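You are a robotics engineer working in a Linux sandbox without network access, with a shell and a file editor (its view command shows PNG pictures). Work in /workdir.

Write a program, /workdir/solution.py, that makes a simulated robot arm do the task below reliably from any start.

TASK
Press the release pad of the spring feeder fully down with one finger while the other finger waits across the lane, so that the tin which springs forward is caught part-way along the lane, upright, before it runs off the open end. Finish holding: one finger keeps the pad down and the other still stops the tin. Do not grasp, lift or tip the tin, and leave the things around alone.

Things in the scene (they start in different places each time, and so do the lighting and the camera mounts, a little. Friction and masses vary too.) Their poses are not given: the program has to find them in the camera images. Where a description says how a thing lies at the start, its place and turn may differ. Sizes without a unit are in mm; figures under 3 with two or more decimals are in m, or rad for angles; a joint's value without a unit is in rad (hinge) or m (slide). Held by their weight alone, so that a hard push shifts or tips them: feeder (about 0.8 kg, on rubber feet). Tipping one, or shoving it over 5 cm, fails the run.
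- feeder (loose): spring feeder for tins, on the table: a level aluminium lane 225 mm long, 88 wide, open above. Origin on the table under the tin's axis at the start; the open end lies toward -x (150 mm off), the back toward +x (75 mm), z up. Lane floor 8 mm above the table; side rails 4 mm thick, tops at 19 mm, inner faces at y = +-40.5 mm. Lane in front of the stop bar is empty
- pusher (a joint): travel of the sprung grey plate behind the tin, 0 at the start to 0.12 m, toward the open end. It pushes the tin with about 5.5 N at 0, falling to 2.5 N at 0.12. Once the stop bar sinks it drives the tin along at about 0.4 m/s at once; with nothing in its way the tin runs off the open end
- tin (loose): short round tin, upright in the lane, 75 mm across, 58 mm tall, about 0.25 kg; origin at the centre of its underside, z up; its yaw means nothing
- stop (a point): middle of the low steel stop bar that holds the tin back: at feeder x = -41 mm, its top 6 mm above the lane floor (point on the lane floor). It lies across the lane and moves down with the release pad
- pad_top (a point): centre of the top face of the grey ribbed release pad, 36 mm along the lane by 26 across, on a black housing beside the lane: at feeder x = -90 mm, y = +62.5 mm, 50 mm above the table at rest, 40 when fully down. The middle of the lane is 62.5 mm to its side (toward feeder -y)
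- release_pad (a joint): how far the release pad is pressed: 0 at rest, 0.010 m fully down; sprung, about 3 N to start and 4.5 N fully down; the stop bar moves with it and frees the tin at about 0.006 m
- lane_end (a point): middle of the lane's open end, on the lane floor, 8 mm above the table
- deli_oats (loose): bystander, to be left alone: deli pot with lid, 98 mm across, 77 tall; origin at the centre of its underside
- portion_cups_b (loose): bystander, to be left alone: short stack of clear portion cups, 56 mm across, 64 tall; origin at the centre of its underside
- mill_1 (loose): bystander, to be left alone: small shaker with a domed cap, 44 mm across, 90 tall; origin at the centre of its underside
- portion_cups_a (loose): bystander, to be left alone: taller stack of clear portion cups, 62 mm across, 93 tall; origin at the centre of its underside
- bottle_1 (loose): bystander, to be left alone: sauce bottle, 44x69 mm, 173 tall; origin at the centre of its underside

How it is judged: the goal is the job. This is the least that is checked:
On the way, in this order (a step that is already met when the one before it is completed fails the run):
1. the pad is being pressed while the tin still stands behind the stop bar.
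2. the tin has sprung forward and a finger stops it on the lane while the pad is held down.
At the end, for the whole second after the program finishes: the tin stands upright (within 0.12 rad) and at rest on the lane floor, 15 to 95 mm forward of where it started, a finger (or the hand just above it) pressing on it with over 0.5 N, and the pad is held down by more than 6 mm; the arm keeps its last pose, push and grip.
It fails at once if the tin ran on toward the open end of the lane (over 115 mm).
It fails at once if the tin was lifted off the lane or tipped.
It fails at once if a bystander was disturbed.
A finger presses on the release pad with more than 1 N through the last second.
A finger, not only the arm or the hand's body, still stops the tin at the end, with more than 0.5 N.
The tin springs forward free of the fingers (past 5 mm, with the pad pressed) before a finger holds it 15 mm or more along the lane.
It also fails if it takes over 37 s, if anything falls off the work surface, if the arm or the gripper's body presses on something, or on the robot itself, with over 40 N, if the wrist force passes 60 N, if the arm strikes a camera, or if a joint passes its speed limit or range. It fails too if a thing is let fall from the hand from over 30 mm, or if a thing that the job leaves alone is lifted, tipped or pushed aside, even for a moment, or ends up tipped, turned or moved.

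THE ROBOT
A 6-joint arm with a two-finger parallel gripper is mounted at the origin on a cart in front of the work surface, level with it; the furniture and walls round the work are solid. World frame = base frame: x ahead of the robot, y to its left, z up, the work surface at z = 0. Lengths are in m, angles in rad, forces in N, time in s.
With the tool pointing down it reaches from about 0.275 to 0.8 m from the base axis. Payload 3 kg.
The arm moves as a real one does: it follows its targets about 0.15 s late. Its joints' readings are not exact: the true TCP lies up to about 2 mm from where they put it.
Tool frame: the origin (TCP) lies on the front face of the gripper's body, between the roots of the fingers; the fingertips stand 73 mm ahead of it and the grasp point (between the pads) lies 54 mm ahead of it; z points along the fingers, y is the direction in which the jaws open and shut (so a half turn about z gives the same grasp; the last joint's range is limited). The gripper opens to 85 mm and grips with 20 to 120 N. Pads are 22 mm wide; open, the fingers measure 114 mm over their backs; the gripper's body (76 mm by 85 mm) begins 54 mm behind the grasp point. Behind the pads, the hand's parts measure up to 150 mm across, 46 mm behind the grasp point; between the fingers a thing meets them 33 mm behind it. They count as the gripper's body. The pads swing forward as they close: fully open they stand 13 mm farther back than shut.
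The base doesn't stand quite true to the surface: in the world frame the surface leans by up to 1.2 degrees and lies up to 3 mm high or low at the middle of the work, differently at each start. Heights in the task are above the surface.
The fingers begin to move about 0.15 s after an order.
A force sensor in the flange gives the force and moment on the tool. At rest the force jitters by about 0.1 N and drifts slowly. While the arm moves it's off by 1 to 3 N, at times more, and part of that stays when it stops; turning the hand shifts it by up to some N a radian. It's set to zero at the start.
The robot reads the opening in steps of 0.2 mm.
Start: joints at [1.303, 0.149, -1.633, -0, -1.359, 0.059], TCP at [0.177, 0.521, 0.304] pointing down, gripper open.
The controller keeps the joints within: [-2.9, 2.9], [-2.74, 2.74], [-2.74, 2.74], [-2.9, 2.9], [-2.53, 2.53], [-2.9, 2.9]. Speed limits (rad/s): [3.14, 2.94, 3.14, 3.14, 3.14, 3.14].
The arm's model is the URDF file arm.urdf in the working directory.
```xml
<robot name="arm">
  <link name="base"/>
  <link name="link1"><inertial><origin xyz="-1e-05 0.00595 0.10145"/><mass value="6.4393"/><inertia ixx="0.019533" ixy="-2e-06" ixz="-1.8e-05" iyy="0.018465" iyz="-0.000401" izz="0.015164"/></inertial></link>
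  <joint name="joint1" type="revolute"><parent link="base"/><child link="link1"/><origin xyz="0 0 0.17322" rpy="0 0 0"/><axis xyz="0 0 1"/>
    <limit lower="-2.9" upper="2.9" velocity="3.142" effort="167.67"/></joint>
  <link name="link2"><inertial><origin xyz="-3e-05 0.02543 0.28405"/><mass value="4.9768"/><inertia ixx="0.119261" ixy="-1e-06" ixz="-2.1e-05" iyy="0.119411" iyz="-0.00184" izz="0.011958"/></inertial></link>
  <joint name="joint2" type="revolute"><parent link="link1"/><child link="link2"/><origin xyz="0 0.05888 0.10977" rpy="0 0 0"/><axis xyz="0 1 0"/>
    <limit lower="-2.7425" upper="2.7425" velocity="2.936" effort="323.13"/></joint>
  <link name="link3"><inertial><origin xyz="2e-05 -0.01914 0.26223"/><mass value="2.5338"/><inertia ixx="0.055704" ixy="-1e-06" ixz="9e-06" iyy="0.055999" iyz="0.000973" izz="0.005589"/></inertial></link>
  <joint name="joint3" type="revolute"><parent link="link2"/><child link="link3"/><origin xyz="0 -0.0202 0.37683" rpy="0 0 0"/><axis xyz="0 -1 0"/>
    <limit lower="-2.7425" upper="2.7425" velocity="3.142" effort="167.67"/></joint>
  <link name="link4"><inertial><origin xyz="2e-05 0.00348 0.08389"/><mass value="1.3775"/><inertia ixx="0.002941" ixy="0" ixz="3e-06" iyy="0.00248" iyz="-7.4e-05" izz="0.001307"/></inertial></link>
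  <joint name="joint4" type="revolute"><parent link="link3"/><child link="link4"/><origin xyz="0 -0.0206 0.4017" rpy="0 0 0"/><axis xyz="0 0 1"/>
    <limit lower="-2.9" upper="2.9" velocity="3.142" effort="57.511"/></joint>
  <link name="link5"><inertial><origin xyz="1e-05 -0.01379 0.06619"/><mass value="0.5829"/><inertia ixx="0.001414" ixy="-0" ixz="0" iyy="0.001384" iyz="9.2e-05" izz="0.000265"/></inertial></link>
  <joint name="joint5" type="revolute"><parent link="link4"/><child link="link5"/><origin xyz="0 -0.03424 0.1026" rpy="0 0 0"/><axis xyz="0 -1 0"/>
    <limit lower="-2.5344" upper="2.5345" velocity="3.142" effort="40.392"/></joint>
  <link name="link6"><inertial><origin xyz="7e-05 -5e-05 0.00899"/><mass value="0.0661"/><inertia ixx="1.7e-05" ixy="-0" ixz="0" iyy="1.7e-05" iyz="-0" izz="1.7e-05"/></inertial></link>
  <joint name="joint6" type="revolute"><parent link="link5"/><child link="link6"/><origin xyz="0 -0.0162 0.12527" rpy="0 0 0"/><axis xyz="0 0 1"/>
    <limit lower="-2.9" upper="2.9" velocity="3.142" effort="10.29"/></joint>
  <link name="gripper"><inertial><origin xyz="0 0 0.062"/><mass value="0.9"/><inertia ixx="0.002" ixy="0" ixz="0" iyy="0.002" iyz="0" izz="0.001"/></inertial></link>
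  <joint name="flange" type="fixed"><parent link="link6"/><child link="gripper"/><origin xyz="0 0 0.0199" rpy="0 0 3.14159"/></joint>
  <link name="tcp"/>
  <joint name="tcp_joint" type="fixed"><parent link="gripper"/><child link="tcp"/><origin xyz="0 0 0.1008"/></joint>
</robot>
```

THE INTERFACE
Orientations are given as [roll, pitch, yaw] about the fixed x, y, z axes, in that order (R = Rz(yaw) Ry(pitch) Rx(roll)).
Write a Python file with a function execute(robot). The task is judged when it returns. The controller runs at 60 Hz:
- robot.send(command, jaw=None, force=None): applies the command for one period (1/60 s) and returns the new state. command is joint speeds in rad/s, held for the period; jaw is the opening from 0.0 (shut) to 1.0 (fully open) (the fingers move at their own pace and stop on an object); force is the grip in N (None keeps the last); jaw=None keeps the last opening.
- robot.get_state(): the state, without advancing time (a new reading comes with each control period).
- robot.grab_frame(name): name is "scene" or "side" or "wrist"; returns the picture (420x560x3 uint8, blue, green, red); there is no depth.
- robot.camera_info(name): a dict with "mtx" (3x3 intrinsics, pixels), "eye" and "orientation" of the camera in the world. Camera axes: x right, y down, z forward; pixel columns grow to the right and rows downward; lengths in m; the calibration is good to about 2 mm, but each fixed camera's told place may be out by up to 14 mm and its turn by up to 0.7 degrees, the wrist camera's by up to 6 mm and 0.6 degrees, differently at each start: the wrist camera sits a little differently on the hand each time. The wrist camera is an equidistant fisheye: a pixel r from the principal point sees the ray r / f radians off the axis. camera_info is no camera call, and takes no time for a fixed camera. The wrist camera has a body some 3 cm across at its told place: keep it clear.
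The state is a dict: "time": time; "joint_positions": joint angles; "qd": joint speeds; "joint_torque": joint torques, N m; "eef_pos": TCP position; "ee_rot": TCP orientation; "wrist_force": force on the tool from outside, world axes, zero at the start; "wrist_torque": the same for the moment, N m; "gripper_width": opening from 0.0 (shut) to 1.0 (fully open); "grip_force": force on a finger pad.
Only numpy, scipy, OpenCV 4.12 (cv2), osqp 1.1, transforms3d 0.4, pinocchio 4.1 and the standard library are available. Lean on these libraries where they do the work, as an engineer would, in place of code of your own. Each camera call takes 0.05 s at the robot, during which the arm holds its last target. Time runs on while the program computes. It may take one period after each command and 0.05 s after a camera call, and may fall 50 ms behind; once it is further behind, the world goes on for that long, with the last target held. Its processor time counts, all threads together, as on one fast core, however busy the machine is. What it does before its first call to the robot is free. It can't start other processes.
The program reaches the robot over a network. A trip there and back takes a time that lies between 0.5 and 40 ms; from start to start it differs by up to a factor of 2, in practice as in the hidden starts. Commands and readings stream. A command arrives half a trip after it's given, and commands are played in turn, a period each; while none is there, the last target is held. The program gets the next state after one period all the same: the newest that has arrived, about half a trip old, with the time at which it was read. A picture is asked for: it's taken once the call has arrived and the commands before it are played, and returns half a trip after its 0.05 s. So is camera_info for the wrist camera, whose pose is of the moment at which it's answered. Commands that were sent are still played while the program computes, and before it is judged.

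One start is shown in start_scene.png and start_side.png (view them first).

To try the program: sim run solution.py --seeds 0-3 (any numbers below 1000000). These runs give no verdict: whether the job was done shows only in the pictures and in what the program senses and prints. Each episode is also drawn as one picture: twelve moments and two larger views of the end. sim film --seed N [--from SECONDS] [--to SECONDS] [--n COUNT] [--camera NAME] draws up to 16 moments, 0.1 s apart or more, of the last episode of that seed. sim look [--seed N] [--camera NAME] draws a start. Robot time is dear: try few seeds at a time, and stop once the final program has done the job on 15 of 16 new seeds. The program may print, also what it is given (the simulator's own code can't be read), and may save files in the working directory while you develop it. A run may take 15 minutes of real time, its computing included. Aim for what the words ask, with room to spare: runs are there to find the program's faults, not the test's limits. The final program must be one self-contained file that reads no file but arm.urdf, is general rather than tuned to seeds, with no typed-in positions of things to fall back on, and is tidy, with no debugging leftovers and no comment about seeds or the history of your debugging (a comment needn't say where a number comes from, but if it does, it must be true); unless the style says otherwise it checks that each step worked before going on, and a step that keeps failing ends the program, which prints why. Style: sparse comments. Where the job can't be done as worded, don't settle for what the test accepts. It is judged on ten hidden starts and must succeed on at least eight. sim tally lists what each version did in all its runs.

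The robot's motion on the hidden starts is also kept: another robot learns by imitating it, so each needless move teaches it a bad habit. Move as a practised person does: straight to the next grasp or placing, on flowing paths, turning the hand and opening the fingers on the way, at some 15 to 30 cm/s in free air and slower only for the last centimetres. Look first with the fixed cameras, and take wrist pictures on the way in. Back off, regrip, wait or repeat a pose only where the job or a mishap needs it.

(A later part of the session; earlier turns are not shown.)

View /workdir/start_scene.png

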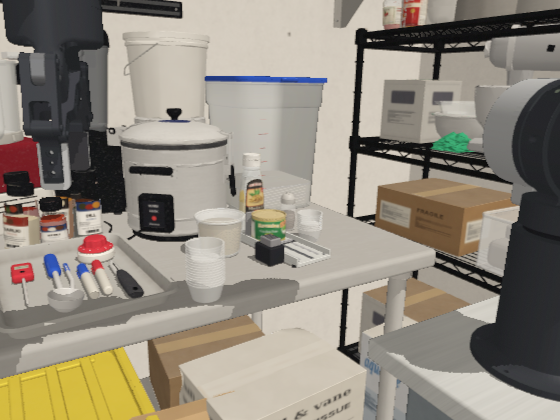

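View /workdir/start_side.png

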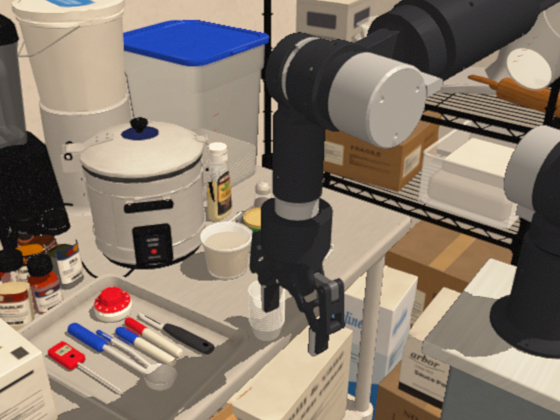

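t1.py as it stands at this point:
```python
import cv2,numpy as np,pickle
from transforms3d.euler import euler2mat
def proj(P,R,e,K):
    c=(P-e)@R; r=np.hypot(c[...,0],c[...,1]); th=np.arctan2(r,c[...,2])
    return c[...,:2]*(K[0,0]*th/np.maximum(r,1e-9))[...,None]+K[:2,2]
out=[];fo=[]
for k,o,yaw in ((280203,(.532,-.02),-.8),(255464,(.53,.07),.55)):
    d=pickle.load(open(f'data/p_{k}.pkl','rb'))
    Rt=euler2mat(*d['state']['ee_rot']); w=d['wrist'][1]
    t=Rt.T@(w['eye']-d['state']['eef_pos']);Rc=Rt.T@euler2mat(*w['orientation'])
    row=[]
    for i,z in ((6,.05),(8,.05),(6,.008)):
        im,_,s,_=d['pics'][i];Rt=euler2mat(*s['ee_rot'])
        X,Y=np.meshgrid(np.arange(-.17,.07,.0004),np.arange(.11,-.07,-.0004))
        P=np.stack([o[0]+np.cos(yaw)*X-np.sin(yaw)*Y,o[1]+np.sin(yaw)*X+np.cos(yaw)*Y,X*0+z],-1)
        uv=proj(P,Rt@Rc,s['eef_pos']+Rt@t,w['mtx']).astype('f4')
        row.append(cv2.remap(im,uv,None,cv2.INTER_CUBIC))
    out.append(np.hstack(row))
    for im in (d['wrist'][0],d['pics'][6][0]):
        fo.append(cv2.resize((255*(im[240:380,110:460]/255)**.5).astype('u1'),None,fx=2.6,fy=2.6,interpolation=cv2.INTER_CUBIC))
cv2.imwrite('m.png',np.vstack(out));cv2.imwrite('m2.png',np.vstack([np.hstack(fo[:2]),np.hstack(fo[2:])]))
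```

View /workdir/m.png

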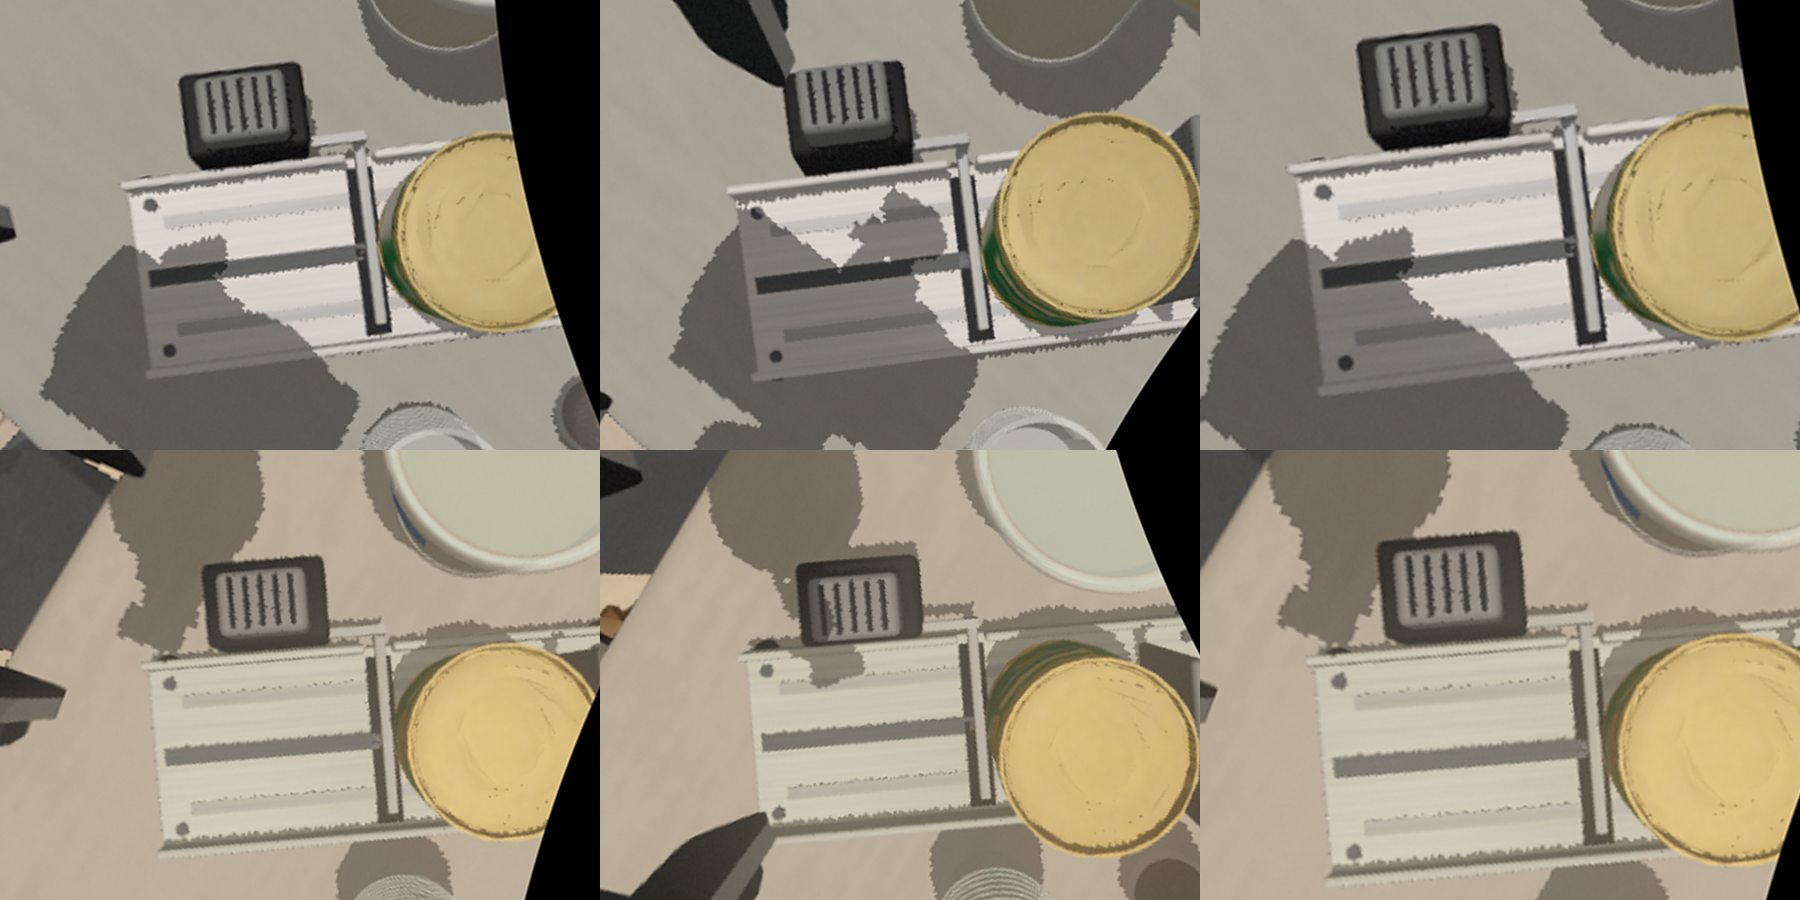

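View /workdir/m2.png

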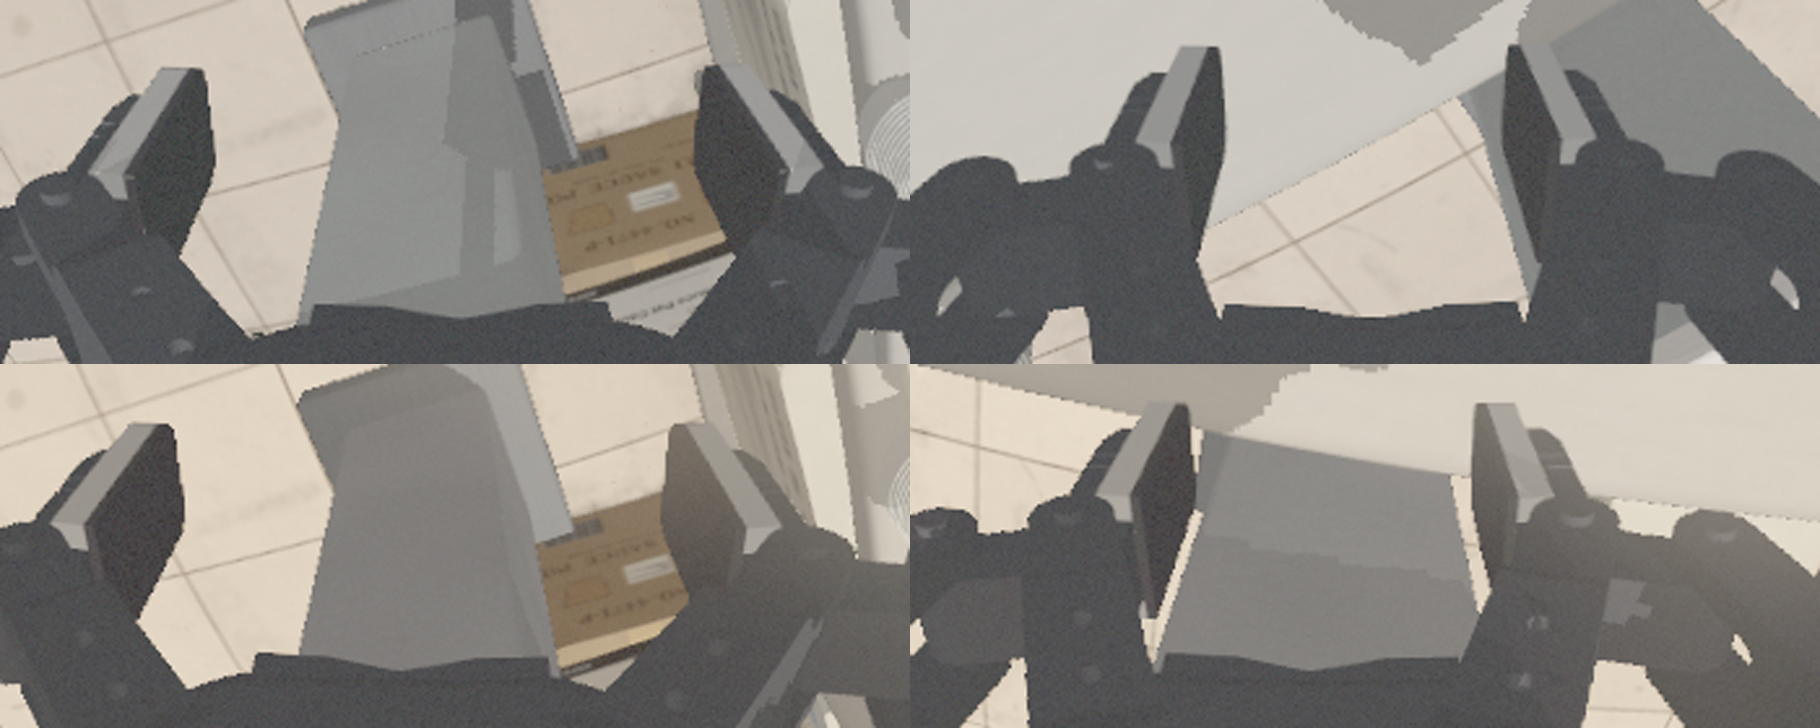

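```bash
cd /workdir; cat > vis.py <<'E'
from collections import namedtuple

import cv2
import numpy as np
import pinocchio as pin
from transforms3d.euler import euler2mat

cv2.setNumThreads(1)

# Feeder frame, metres.
TIN_RADIUS, LID_Z = 0.0375, 0.066
PAD = np.array([-0.090, 0.0625, 0.050])
PAD_TRAVEL = 0.010
HOUSING_HALF, HOUSING_Z = np.array([0.024, 0.018]), 0.038
SLOT_HALF, FLOOR_Z = 0.0035, 0.008

# Tool frame, metres.
MAX_OPENING, FINGER_HALF_WIDTH, FINGER_THICKNESS = 0.085, 0.011, 0.007
TIP_OPEN, TIP_WORKING = 0.060, 0.0685

Edges = namedtuple("Edges", "point tangent rise channel part")
BRIGHTNESS, WARMTH = 0, 1


class Failure(Exception):
    pass


def pose(position, rpy):
    return pin.SE3(euler2mat(*rpy), np.array(position, float))


def transform(frame, points):
    return points @ frame.rotation.T + frame.translation


class View:
    def __init__(self, image, mtx, frame, fisheye):
        self.mtx, self.frame, self.fisheye = mtx, frame, fisheye
        colour = image.astype(np.float32) + 8
        pixels = colour[::6, ::6].reshape(-1, 3)
        pale = pixels[(pixels.min(1) > 0.7 * pixels.max(1)) & (pixels.min(1) > 80)]
        colour /= np.median(pale, axis=0)
        hsv = cv2.cvtColor(colour, cv2.COLOR_BGR2HSV)
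        self.yellow = cv2.inRange(hsv, (34, 0.14, 0.5), (66, 0.65, 9)).astype(np.float32) / 255
        blue, green, red = cv2.split(cv2.log(cv2.GaussianBlur(colour, (0, 0), 0.7)))
        self.channels = green, 2 * (red - blue)

    def project(self, points):
        ray = (points - self.frame.translation) @ self.frame.rotation
        if self.fisheye:
            off_axis = np.hypot(ray[..., 0], ray[..., 1]) + 1e-12
            scale = np.arctan2(off_axis, ray[..., 2]) / off_axis
        else:
            scale = 1 / np.maximum(ray[..., 2], 1e-3)
        return ray[..., :2] * scale[..., None] * np.diag(self.mtx)[:2] + self.mtx[:2, 2]


def sample(image, pixels, outside=0.0):
    return cv2.remap(image, pixels.astype(np.float32), None, cv2.INTER_LINEAR, borderValue=outside)


def line(start, end, rise, count, part):
    """Edge points; `rise` points to the brighter side."""
    tangent = np.subtract(end, start)
    return [(p, tangent / np.linalg.norm(tangent), rise, BRIGHTNESS, part)
            for p in np.linspace(start, end, count)]


def stack(rows):
    return Edges(*map(np.array, zip(*rows)))


def feeder_edges():
    rows = []
    for a in np.linspace(0, 2 * np.pi, 48, endpoint=False):
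        c, s = np.cos(a), np.sin(a)
        rows.append(((TIN_RADIUS * c, TIN_RADIUS * s, LID_Z), (-s, c, 0), (-c, -s, 0), WARMTH, "lid"))
    (x, y, _), (hx, hy) = PAD, HOUSING_HALF
    rows += line((x - 0.018, y + hy, HOUSING_Z), (x + 0.018, y + hy, HOUSING_Z), (0, 1, 0), 16, "housing")
    for side in (-1, 1):
        rows += line((x + side * hx, y - 0.010, HOUSING_Z), (x + side * hx, y + 0.013, HOUSING_Z),
                     (side, 0, 0), 10, "housing")
        rows += line((-0.138, side * SLOT_HALF, FLOOR_Z), (-0.055, side * SLOT_HALF, FLOOR_Z),
                     (0, side, 0), 20, "slot")
    return stack(rows)


def finger_edges():
    rows = []
    x, z = FINGER_HALF_WIDTH, TIP_OPEN
    for side in (-1, 1):
        inner, outer = side * MAX_OPENING / 2, side * (MAX_OPENING / 2 + FINGER_THICKNESS)
        rows += line((x, inner + side * 0.001, z), (x, outer - side * 0.001, z), (0, 0, 1), 8, "fingers")
        rows += line((x - 0.004, inner, z), (0.004 - x, inner, z), (0, 0, 1), 10, "fingers")
        rows += line((-x, inner, z - 0.004), (-x, inner, z - 0.022), (-1, 0, 0), 10, "fingers")
        rows += line((x, inner, z - 0.004), (x, inner, z - 0.030), (0, side, 0), 12, "fingers")
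    return stack(rows)


def fit_edges(view, edges, frame, spread, reaches):
    """Move `frame` until its edges lie on the picture's; also gives the share matched of each part."""
    def pixels(twist, points):
        return view.project(transform(frame * pin.exp6(twist), points))

    twist = np.zeros(6)
    for reach in reaches:
        at = pixels(twist, edges.point)
        along = pixels(twist, edges.point + 1e-4 * edges.tangent) - at
        normal = along[:, ::-1] * (1, -1) / np.linalg.norm(along, axis=1, keepdims=True)
        normal *= np.sign(np.sum(normal * (pixels(twist, edges.point + 1e-4 * edges.rise) - at), 1))[:, None]
        steps = np.arange(-reach - 0.5, reach + 0.75, 0.25)
        probes = at[:, None] + steps[:, None] * normal[:, None]
        profile = np.choose(edges.channel[:, None], [sample(c, probes, np.nan) for c in view.channels])
        slope = np.nan_to_num(profile[:, 4:] - profile[:, :-4])
        steps = steps[2:-2]
        best = np.argmax(slope * np.exp(-0.5 * (steps / reach) ** 2), axis=1)
        offset, seen = steps[best], slope.max(1) > 0.05
        jacobian = np.stack([np.sum((pixels(twist + d, edges.point) - at) * normal, 1) / 1e-5
                             for d in 1e-5 * np.eye(6)], 1)
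        prior = 1 / np.square(spread)
        change, miss = np.zeros(6), offset
        for width in (reach, reach / 2, reach / 4, reach / 4):
            weighted = jacobian.T * seen / (1 + (miss / width) ** 2) ** 2
            change = np.linalg.solve(weighted @ jacobian + np.diag(prior), weighted @ offset - prior * twist)
            miss = offset - jacobian @ change
        twist += change
    matched = seen & (np.abs(miss) < 1.5)
    global DBG; DBG=(at,normal,offset,seen,miss)
    return frame * pin.exp6(twist), {part: matched[edges.part == part].mean() for part in set(edges.part)}


def search_feeder(view, centre, half_size):
    """Rough feeder pose: a yellow disc of the lid's size with the black housing at the right distance."""
    cell = 0.004
    axis = np.arange(-half_size, half_size, cell)
    x, y = np.meshgrid(centre[0] + axis, centre[1] + axis)
    plan = sample(view.yellow, view.project(np.dstack([x, y, np.full_like(x, LID_Z)])))
    radius = cell * np.hypot(*np.mgrid[-15:16, -15:16])
    disc, ring = radius < 0.9 * TIN_RADIUS, (radius > 1.15 * TIN_RADIUS) & (radius < 1.6 * TIN_RADIUS)
    lid = cv2.filter2D(plan, -1, disc / disc.sum() - ring / ring.sum())
    peaks = (lid == cv2.dilate(lid, np.ones((9, 9)))) & (lid > 0.3) & (np.hypot(x, y) > 0.3) & (np.hypot(x, y) < 0.85)

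    rim = np.array([(i, j) for i in (-1, -0.5, 0, 0.5, 1) for j in (-1, 0, 1) if 1 in (abs(i), abs(j))])
    rim = PAD[:2] + rim * (HOUSING_HALF - 0.003)
    housing = np.vstack([np.c_[rim, np.full(len(rim), z)] for z in (0.008, 0.022, HOUSING_Z - 0.004)])
    turns = np.linspace(-np.pi, np.pi, 120, endpoint=False)
    turned = np.array([housing @ euler2mat(0, 0, a).T for a in turns])
    found = []
    for px, py, roundness in zip(x[peaks], y[peaks], lid[peaks]):
        darkness = np.clip(-sample(view.channels[BRIGHTNESS], view.project(turned + (px, py, 0))), 0, 1).mean(1)
        darkness += 0.15 * (np.cos(turns - np.arctan2(py, px)) - 1)
        found.append((roundness + 0.5 * darkness.max(), px, py, turns[darkness.argmax()]))
    if not found:
        return None
    global FOUND; FOUND=sorted(found)[::-1]
    _, px, py, yaw = max(found)
    return pose((px, py, 0), (0, 0, yaw))


def calibrate_mount(image, mtx, told_mount):
    """The wrist camera's pose on the hand, corrected by where it sees the open fingers."""
    view = View(image, mtx, told_mount, True)
    fingers, matched = fit_edges(view, finger_edges(), pin.SE3.Identity(), [0.004] * 3 + [0.002] * 3, (16, 10, 6, 3, 3))
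    print(matched)
    return fingers.inverse() * told_mount

def measure_feeder(view, guess):
    feeder, matched = fit_edges(view, feeder_edges(), guess, [0.01, 0.01, 0.004, 0.003, 0.003, 0.1], (10, 7, 5, 3, 3))
    return feeder, matched
E
cat > t2.py <<'E'
import pickle,time,vis
from vis import *
np.set_printoptions(precision=4,suppress=True,linewidth=150)
def draw(im,box=None,s=3):
    at,n,o,seen,miss=vis.DBG
    c=at.mean(0).astype(int); w,h=(150,70) if box else (110,110)
    M=np.array([[s,0,s*(w-c[0])],[0,s,s*(h-c[1])]],float)
    out=cv2.warpAffine((255*(im/255)**.7).astype('u1'),M,(2*w*s,2*h*s),flags=cv2.INTER_CUBIC)
    for p,m,k in zip(at,miss,seen): cv2.circle(out,tuple(np.round(M@np.r_[p,1]).astype(int)),1,(0,255,0) if k and abs(m)<1.5 else (0,0,255),-1)
    return out
def f(T): return np.r_[T.translation,pin.rpy.matrixToRpy(T.rotation)]
if __name__=='__main__':
  A=[];B=[]
  for k in (280203,255464):
    d=pickle.load(open(f'data/p_{k}.pkl','rb'))
    im,ci=d['scene'];t=time.time();g=search_feeder(View(im,ci['mtx'],pose(ci['eye'],ci['orientation']),False),(0.5,0),.5);print(time.time()-t,np.array(vis.FOUND))
    im,w=d['wrist'];s=d['state'];told=pose(s['eef_pos'],s['ee_rot']).inverse()*pose(w['eye'],w['orientation'])
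    m=calibrate_mount(im,w['mtx'],told);print('mount',f(m*told.inverse()));A.append(draw(im,1))
    row=[]
    for i,(im,t0,s,n) in enumerate(d['pics']):
        if i<1: continue
        t=time.time()
        v=View(im,w['mtx'],pose(s['eef_pos'],s['ee_rot'])*m,True)
        r=search_feeder(v,g.translation,.15)
        if r is None: print('none');continue
        T,mt=measure_feeder(v,r);print(i,f(r)[[0,1,5]],f(T),np.array([mt[k] for k in sorted(mt)]),round(time.time()-t,3))
        if i in (2,4,6): row.append(draw(im))
    B.append(np.hstack(row))
  cv2.imwrite('m.png',np.vstack(B));cv2.imwrite('m2.png',np.vstack(A))
E
python3 t2.py
```

View /workdir/m.png

View /workdir/m2.png

```text
0.21377015113830566 [[ 1.1863  0.536  -0.028  -0.733 ]
 [ 0.8176  0.48   -0.344  -0.2618]
 [ 0.7372  0.472  -0.5     1.0996]
 [ 0.7258  0.476  -0.412  -0.733 ]
 [ 0.7206  0.148   0.496   2.8274]
 [ 0.7099  0.484  -0.46   -0.8901]
 [ 0.4497  0.084   0.476  -3.1416]
 [ 0.4358  0.744  -0.032   0.2094]]
{np.str_('fingers'): np.float64(0.75)}
mount [ 0.0019 -0.0012  0.0028 -0.0002  0.0001  0.    ]
1 [ 0.55   -0.034  -0.6807] [ 0.5424 -0.0214  0.0218 -0.0016  0.0004 -0.6964] [0.7222 0.2708 0.875 ] 0.07
2 [ 0.562  -0.042  -0.6807] [ 0.5538 -0.0324  0.0106 -0.0001 -0.0006 -0.6864] [0.9167 0.875  0.95  ] 0.09
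3 [ 0.562  -0.034  -0.6807] [ 0.5615 -0.0337  0.0031 -0.0011  0.0001 -0.6877] [0.7222 0.9583 1.    ] 0.037
4 [ 0.558  -0.022  -0.6807] [ 0.5609 -0.0255  0.0013 -0.0013  0.0001 -0.6747] [0.7222 1.     1.    ] 0.037
5 [ 0.558 -0.026 -0.733] [ 0.5573 -0.0295 -0.0036 -0.0011 -0.0001 -0.7155] [0.7222 1.     1.    ] 0.034
6 [ 0.558 -0.022 -0.733] [ 0.5612 -0.0248  0.0002 -0.0001  0.0003 -0.6812] [0.7222 0.625  1.    ] 0.033
7 [ 0.554  -0.026  -0.7854] [ 0.5579 -0.0311 -0.002   0.0003 -0.0001 -0.7356] [0.7222 0.625  1.    ] 0.029
8 [ 0.558  -0.026  -0.7854] [ 0.5627 -0.0253  0.0012  0.0004 -0.0002 -0.6851] [0.7222 0.8125 1.    ] 0.019
0.16640186309814453 [[ 1.2523  0.532   0.088   0.5236]
 [ 0.9113  0.504  -0.328  -0.2618]
 [ 0.825   0.504  -0.404  -0.733 ]
 [ 0.8134  0.508  -0.5    -0.8901]
 [ 0.7096  0.636  -0.06   -0.5236]
 [ 0.6142  0.688  -0.092   1.6755]
 [ 0.4652  0.092   0.496  -3.1416]]
{np.str_('fingers'): np.float64(0.6625)}
mount [ 0.0019  0.0048  0.002  -0.0001  0.0001  0.    ]
1 [0.558  0.062  0.6283] [ 0.5611  0.0544 -0.0021 -0.0006  0.0001  0.6076] [0.2778 0.7083 1.    ] 0.041
2 [0.562 0.062 0.576] [ 0.5615  0.0593 -0.0022 -0.0011 -0.0003  0.6095] [0.2778 0.9583 1.    ] 0.052
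3 [0.562  0.066  0.6283] [ 0.563   0.0658 -0.001  -0.0008  0.0003  0.6093] [0.7222 0.9583 1.    ] 0.037
4 [0.558  0.078  0.6283] [ 0.5592  0.0757 -0.0007  0.0001  0.0003  0.624 ] [0.7222 0.9792 1.    ] 0.039
5 [0.558  0.078  0.6283] [ 0.5571  0.0768 -0.0056 -0.0001  0.0002  0.6389] [0.7222 0.9375 1.    ] 0.037
6 [0.554  0.074  0.6283] [ 0.5594  0.0757 -0.0004 -0.0001  0.0005  0.6251] [0.7222 0.6667 0.95  ] 0.022
7 [0.554  0.078  0.6283] [ 0.5582  0.0821 -0.0019 -0.0004  0.0003  0.6766] [0.7222 0.5833 1.    ] 0.031
8 [0.554  0.074  0.6283] [ 0.5597  0.0754 -0.0015 -0.0014  0.0001  0.6298] [0.6389 0.9167 0.725 ] 0.028
```

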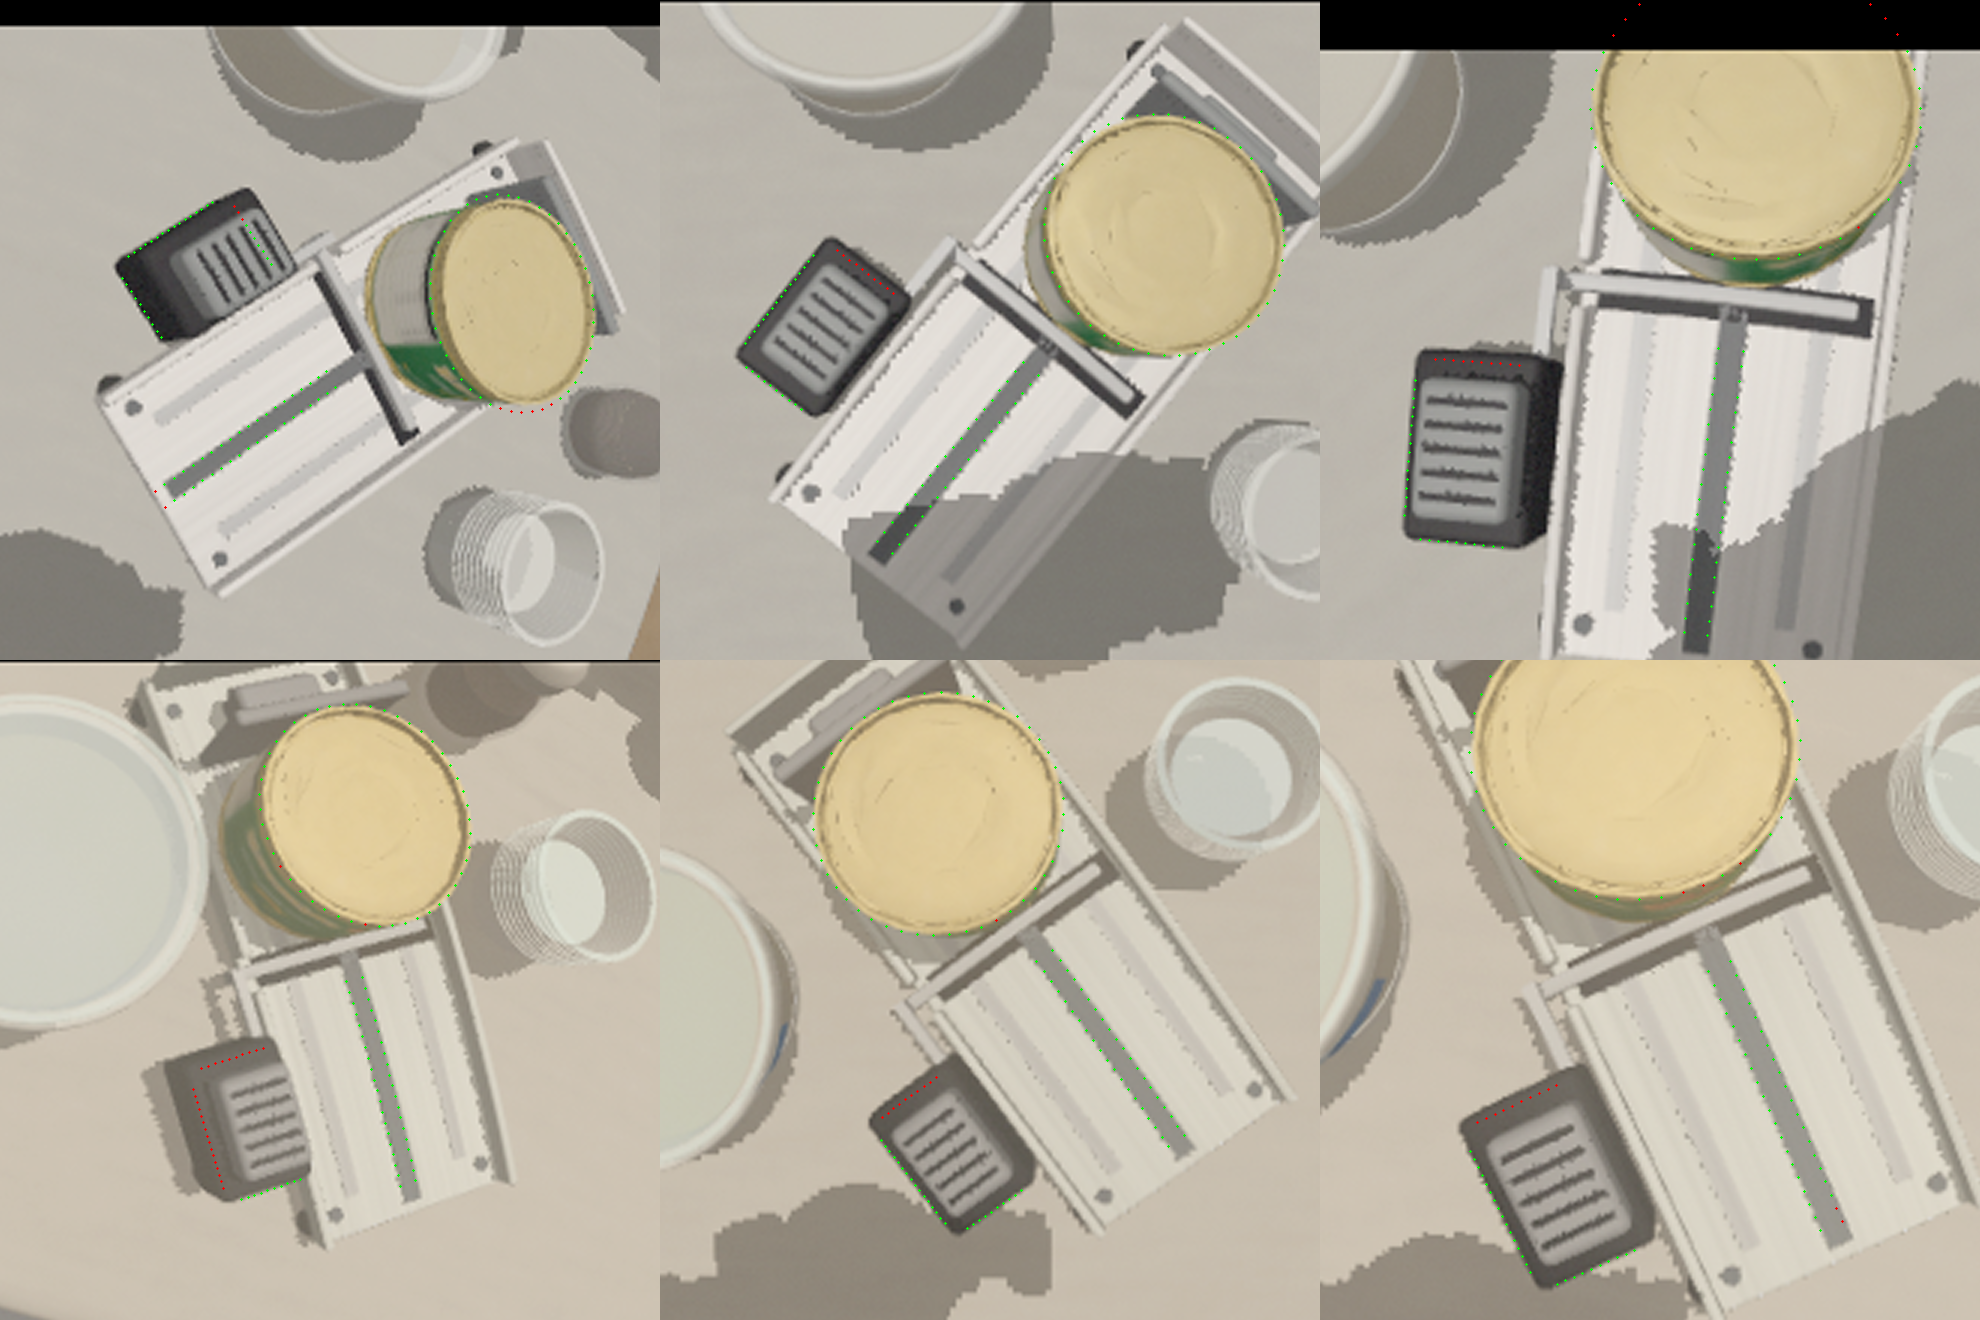

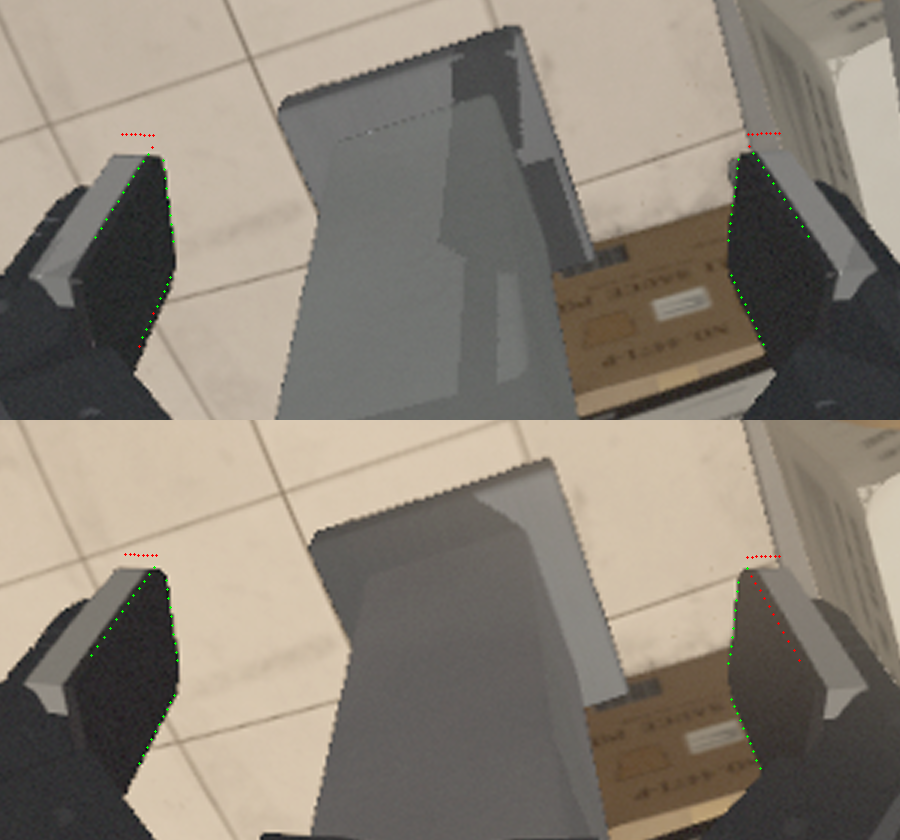

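```bash
cd /workdir; cat > t3.py <<'E'
from t2 import *
from scipy.optimize import least_squares
from scipy.interpolate import CubicHermiteSpline
M=pin.buildModelFromUrdf('arm.urdf');D=M.createData();F=M.getFrameId('tcp')
def fk(q): pin.framesForwardKinematics(M,D,q);return D.oMf[F].copy()
vis.HOUSING_HALF=np.array([.0252,.018])
ds=[pickle.load(open(f'data/p_{k}.pkl','rb')) for k in (280203,255464)]
obs=[];x0=[];tolds=[]
for j,d in enumerate(ds):
    im,w=d['wrist'];s=d['state'];told=pose(s['eef_pos'],s['ee_rot']).inverse()*pose(w['eye'],w['orientation'])
    m=calibrate_mount(im,w['mtx'],told);tolds.append(told)
    for i in (4,6,8):
        im,t0,s,n=d['pics'][i];H=pose(s['eef_pos'],s['ee_rot'])
        v=View(im,w['mtx'],H*m,True);T,mt=measure_feeder(v,search_feeder(v,(.55,0),.2));print(mt)
        at,n,o,seen,miss=vis.DBG;obs.append((j,v,H,at+n*o[:,None],n,seen))
    x0+=list(f(m*told.inverse()))+list(f(T))
def res(x):
    vis.TIN_RADIUS,vis.SLOT_HALF,vis.HOUSING_Z=x[24:27];vis.HOUSING_HALF=x[27:29];vis.LID_Z=x[29]
    E=feeder_edges();r=[]
    for j,v,H,p,n,seen in obs:
        a=x[12*j:12*j+12];v.frame=H*pose(a[:3],a[3:6])*tolds[j]
        r.append((np.sum((v.project(transform(pose(a[6:9],a[9:]),E.point))-p)*n,1))[seen])
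    for j in (0,1):
        a=x[12*j:12*j+12];r+=[a[:3]/.004,a[3:6]/.005,a[8:11]/[.002,.01,.01]]
    return np.concatenate(r)
x=least_squares(res,x0+[.0375,.0035,.038,.025,.018,.066],loss='soft_l1',f_scale=.5,x_scale=1e-3).x
print(x[:24].reshape(4,6),x[24:],np.median(np.abs(res(x))))
out=[]
for j,d in enumerate(ds):
    a=x[12*j:12*j+12];m=pose(a[:3],a[3:6])*tolds[j];im,w=d['wrist']
    v=View(im,w['mtx'],m,True);row=[]
    for y in (-.0425,.0425):
        X,Z=np.meshgrid(np.arange(-.025,.025,.0001),np.arange(.07,.015,-.0001))
        o=cv2.remap((255*(im/255)**.5).astype('u1'),v.project(np.dstack([X,X*0+y,Z])).astype('f4'),None,cv2.INTER_CUBIC)
        cv2.rectangle(o,(140,100),(360,475),(0,0,255));row.append(o)
    out.append(np.hstack(row))
    ts=[s['time'] for s,_ in d['log']]
    ts,ix=np.unique(ts,return_index=True)
    sp=CubicHermiteSpline(ts,[d['log'][i][0]['joint_positions'] for i in ix],[d['log'][i][0]['qd'] for i in ix])
    for i in (2,3,5,7):
        im,t0,s,n=d['pics'][i];print(t0,s['time'],d['log'][n][0]['time'])
        for dt in (-.05,-.025,0,.025):
            v=View(im,w['mtx'],fk(sp(s['time']+dt))*m,True);T,mt=measure_feeder(v,search_feeder(v,(.55,0),.2));print('  ',i,dt,(f(T)-a[6:])[[0,1,2,5]])
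cv2.imwrite('m.png',np.vstack(out))
E
python3 t3.py
```

View /workdir/m.png

```text
{np.str_('fingers'): np.float64(0.75)}
{np.str_('slot'): np.float64(1.0), np.str_('lid'): np.float64(0.8958333333333334), np.str_('housing'): np.float64(1.0)}
{np.str_('slot'): np.float64(1.0), np.str_('lid'): np.float64(0.6041666666666666), np.str_('housing'): np.float64(1.0)}
{np.str_('slot'): np.float64(1.0), np.str_('lid'): np.float64(0.75), np.str_('housing'): np.float64(0.9722222222222222)}
{np.str_('fingers'): np.float64(0.6625)}
{np.str_('slot'): np.float64(1.0), np.str_('lid'): np.float64(1.0), np.str_('housing'): np.float64(0.9166666666666666)}
{np.str_('slot'): np.float64(0.925), np.str_('lid'): np.float64(0.6666666666666666), np.str_('housing'): np.float64(1.0)}
{np.str_('slot'): np.float64(0.45), np.str_('lid'): np.float64(0.8125), np.str_('housing'): np.float64(0.7222222222222222)}
[[ 0.0035 -0.0007  0.005  -0.0029  0.0043  0.0039]
 [ 0.5647 -0.0287  0.0005  0.0056 -0.0279 -0.6795]
 [ 0.0029  0.0049  0.0019  0.0011  0.0032 -0.0007]
 [ 0.5625  0.077   0.0004 -0.0004 -0.0191  0.6276]] [0.038  0.0039 0.0348 0.0259 0.0196 0.0611] 0.2771298007819615
2.2833 2.3333 2.35
   2 -0.05 [-0.0039  0.005   0.0031  0.0045]
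   2 -0.025 [-0.0044 -0.0039  0.0025 -0.0097]
   2 0 [-0.0047 -0.0123  0.0023 -0.0242]
   2 0.025 [-0.0046 -0.02    0.0019 -0.038 ]
2.65 2.7083 2.725
   3 -0.05 [-0.0015  0.0016  0.0004  0.003 ]
   3 -0.025 [-0.0006 -0.0037  0.0005 -0.0077]
   3 0 [ 0.0003 -0.0086  0.0002 -0.0165]
   3 0.025 [ 0.0011 -0.013   0.0001 -0.0251]
4.4583 4.5083 4.525
   5 -0.05 [-0.0008  0.0002 -0.002  -0.0026]
   5 -0.025 [-0.0026 -0.002  -0.0043 -0.0217]
   5 0 [-0.0046 -0.004  -0.0067 -0.0405]
   5 0.025 [-0.0063 -0.0059 -0.0089 -0.0564]
6.2583 6.3083 6.325
   7 -0.05 [-0.0012  0.0003 -0.0025 -0.0036]
   7 -0.025 [-0.003  -0.0027 -0.0039 -0.0286]
   7 0 [-0.0049 -0.0056 -0.0052 -0.0532]
   7 0.025 [-0.0066 -0.008  -0.0067 -0.0749]
2.2833 2.3333 2.35
   2 -0.05 [-0.0005 -0.0004  0.0001 -0.0086]
   2 -0.025 [ 0.0007 -0.0095 -0.0006 -0.0236]
   2 0 [ 0.0019 -0.0181 -0.0011 -0.0381]
   2 0.025 [ 0.0034 -0.0259 -0.0016 -0.0521]
2.65 2.7 2.7167
   3 -0.05 [-0.0002 -0.0005 -0.001  -0.0035]
   3 -0.025 [ 0.0018 -0.0059 -0.001  -0.0138]
   3 0 [ 0.0037 -0.011  -0.0012 -0.0241]
   3 0.025 [ 0.0054 -0.0156 -0.0015 -0.0326]
4.4583 4.5083 4.525
   5 -0.05 [-0.0004 -0.0003 -0.0016 -0.0002]
   5 -0.025 [-0.0015  0.0003 -0.0042  0.0063]
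   5 0 [-0.0026  0.0009 -0.0066  0.0128]
   5 0.025 [-0.0036  0.0013 -0.009   0.0184]
6.2583 6.3083 6.325
   7 -0.05 [-0.0002 -0.0005 -0.0007 -0.0031]
   7 -0.025 [-0.0009  0.0026 -0.0018  0.0212]
   7 0 [-0.0017  0.0057 -0.0028  0.0447]
   7 0.025 [-0.0024  0.0084 -0.0038  0.0653]
```

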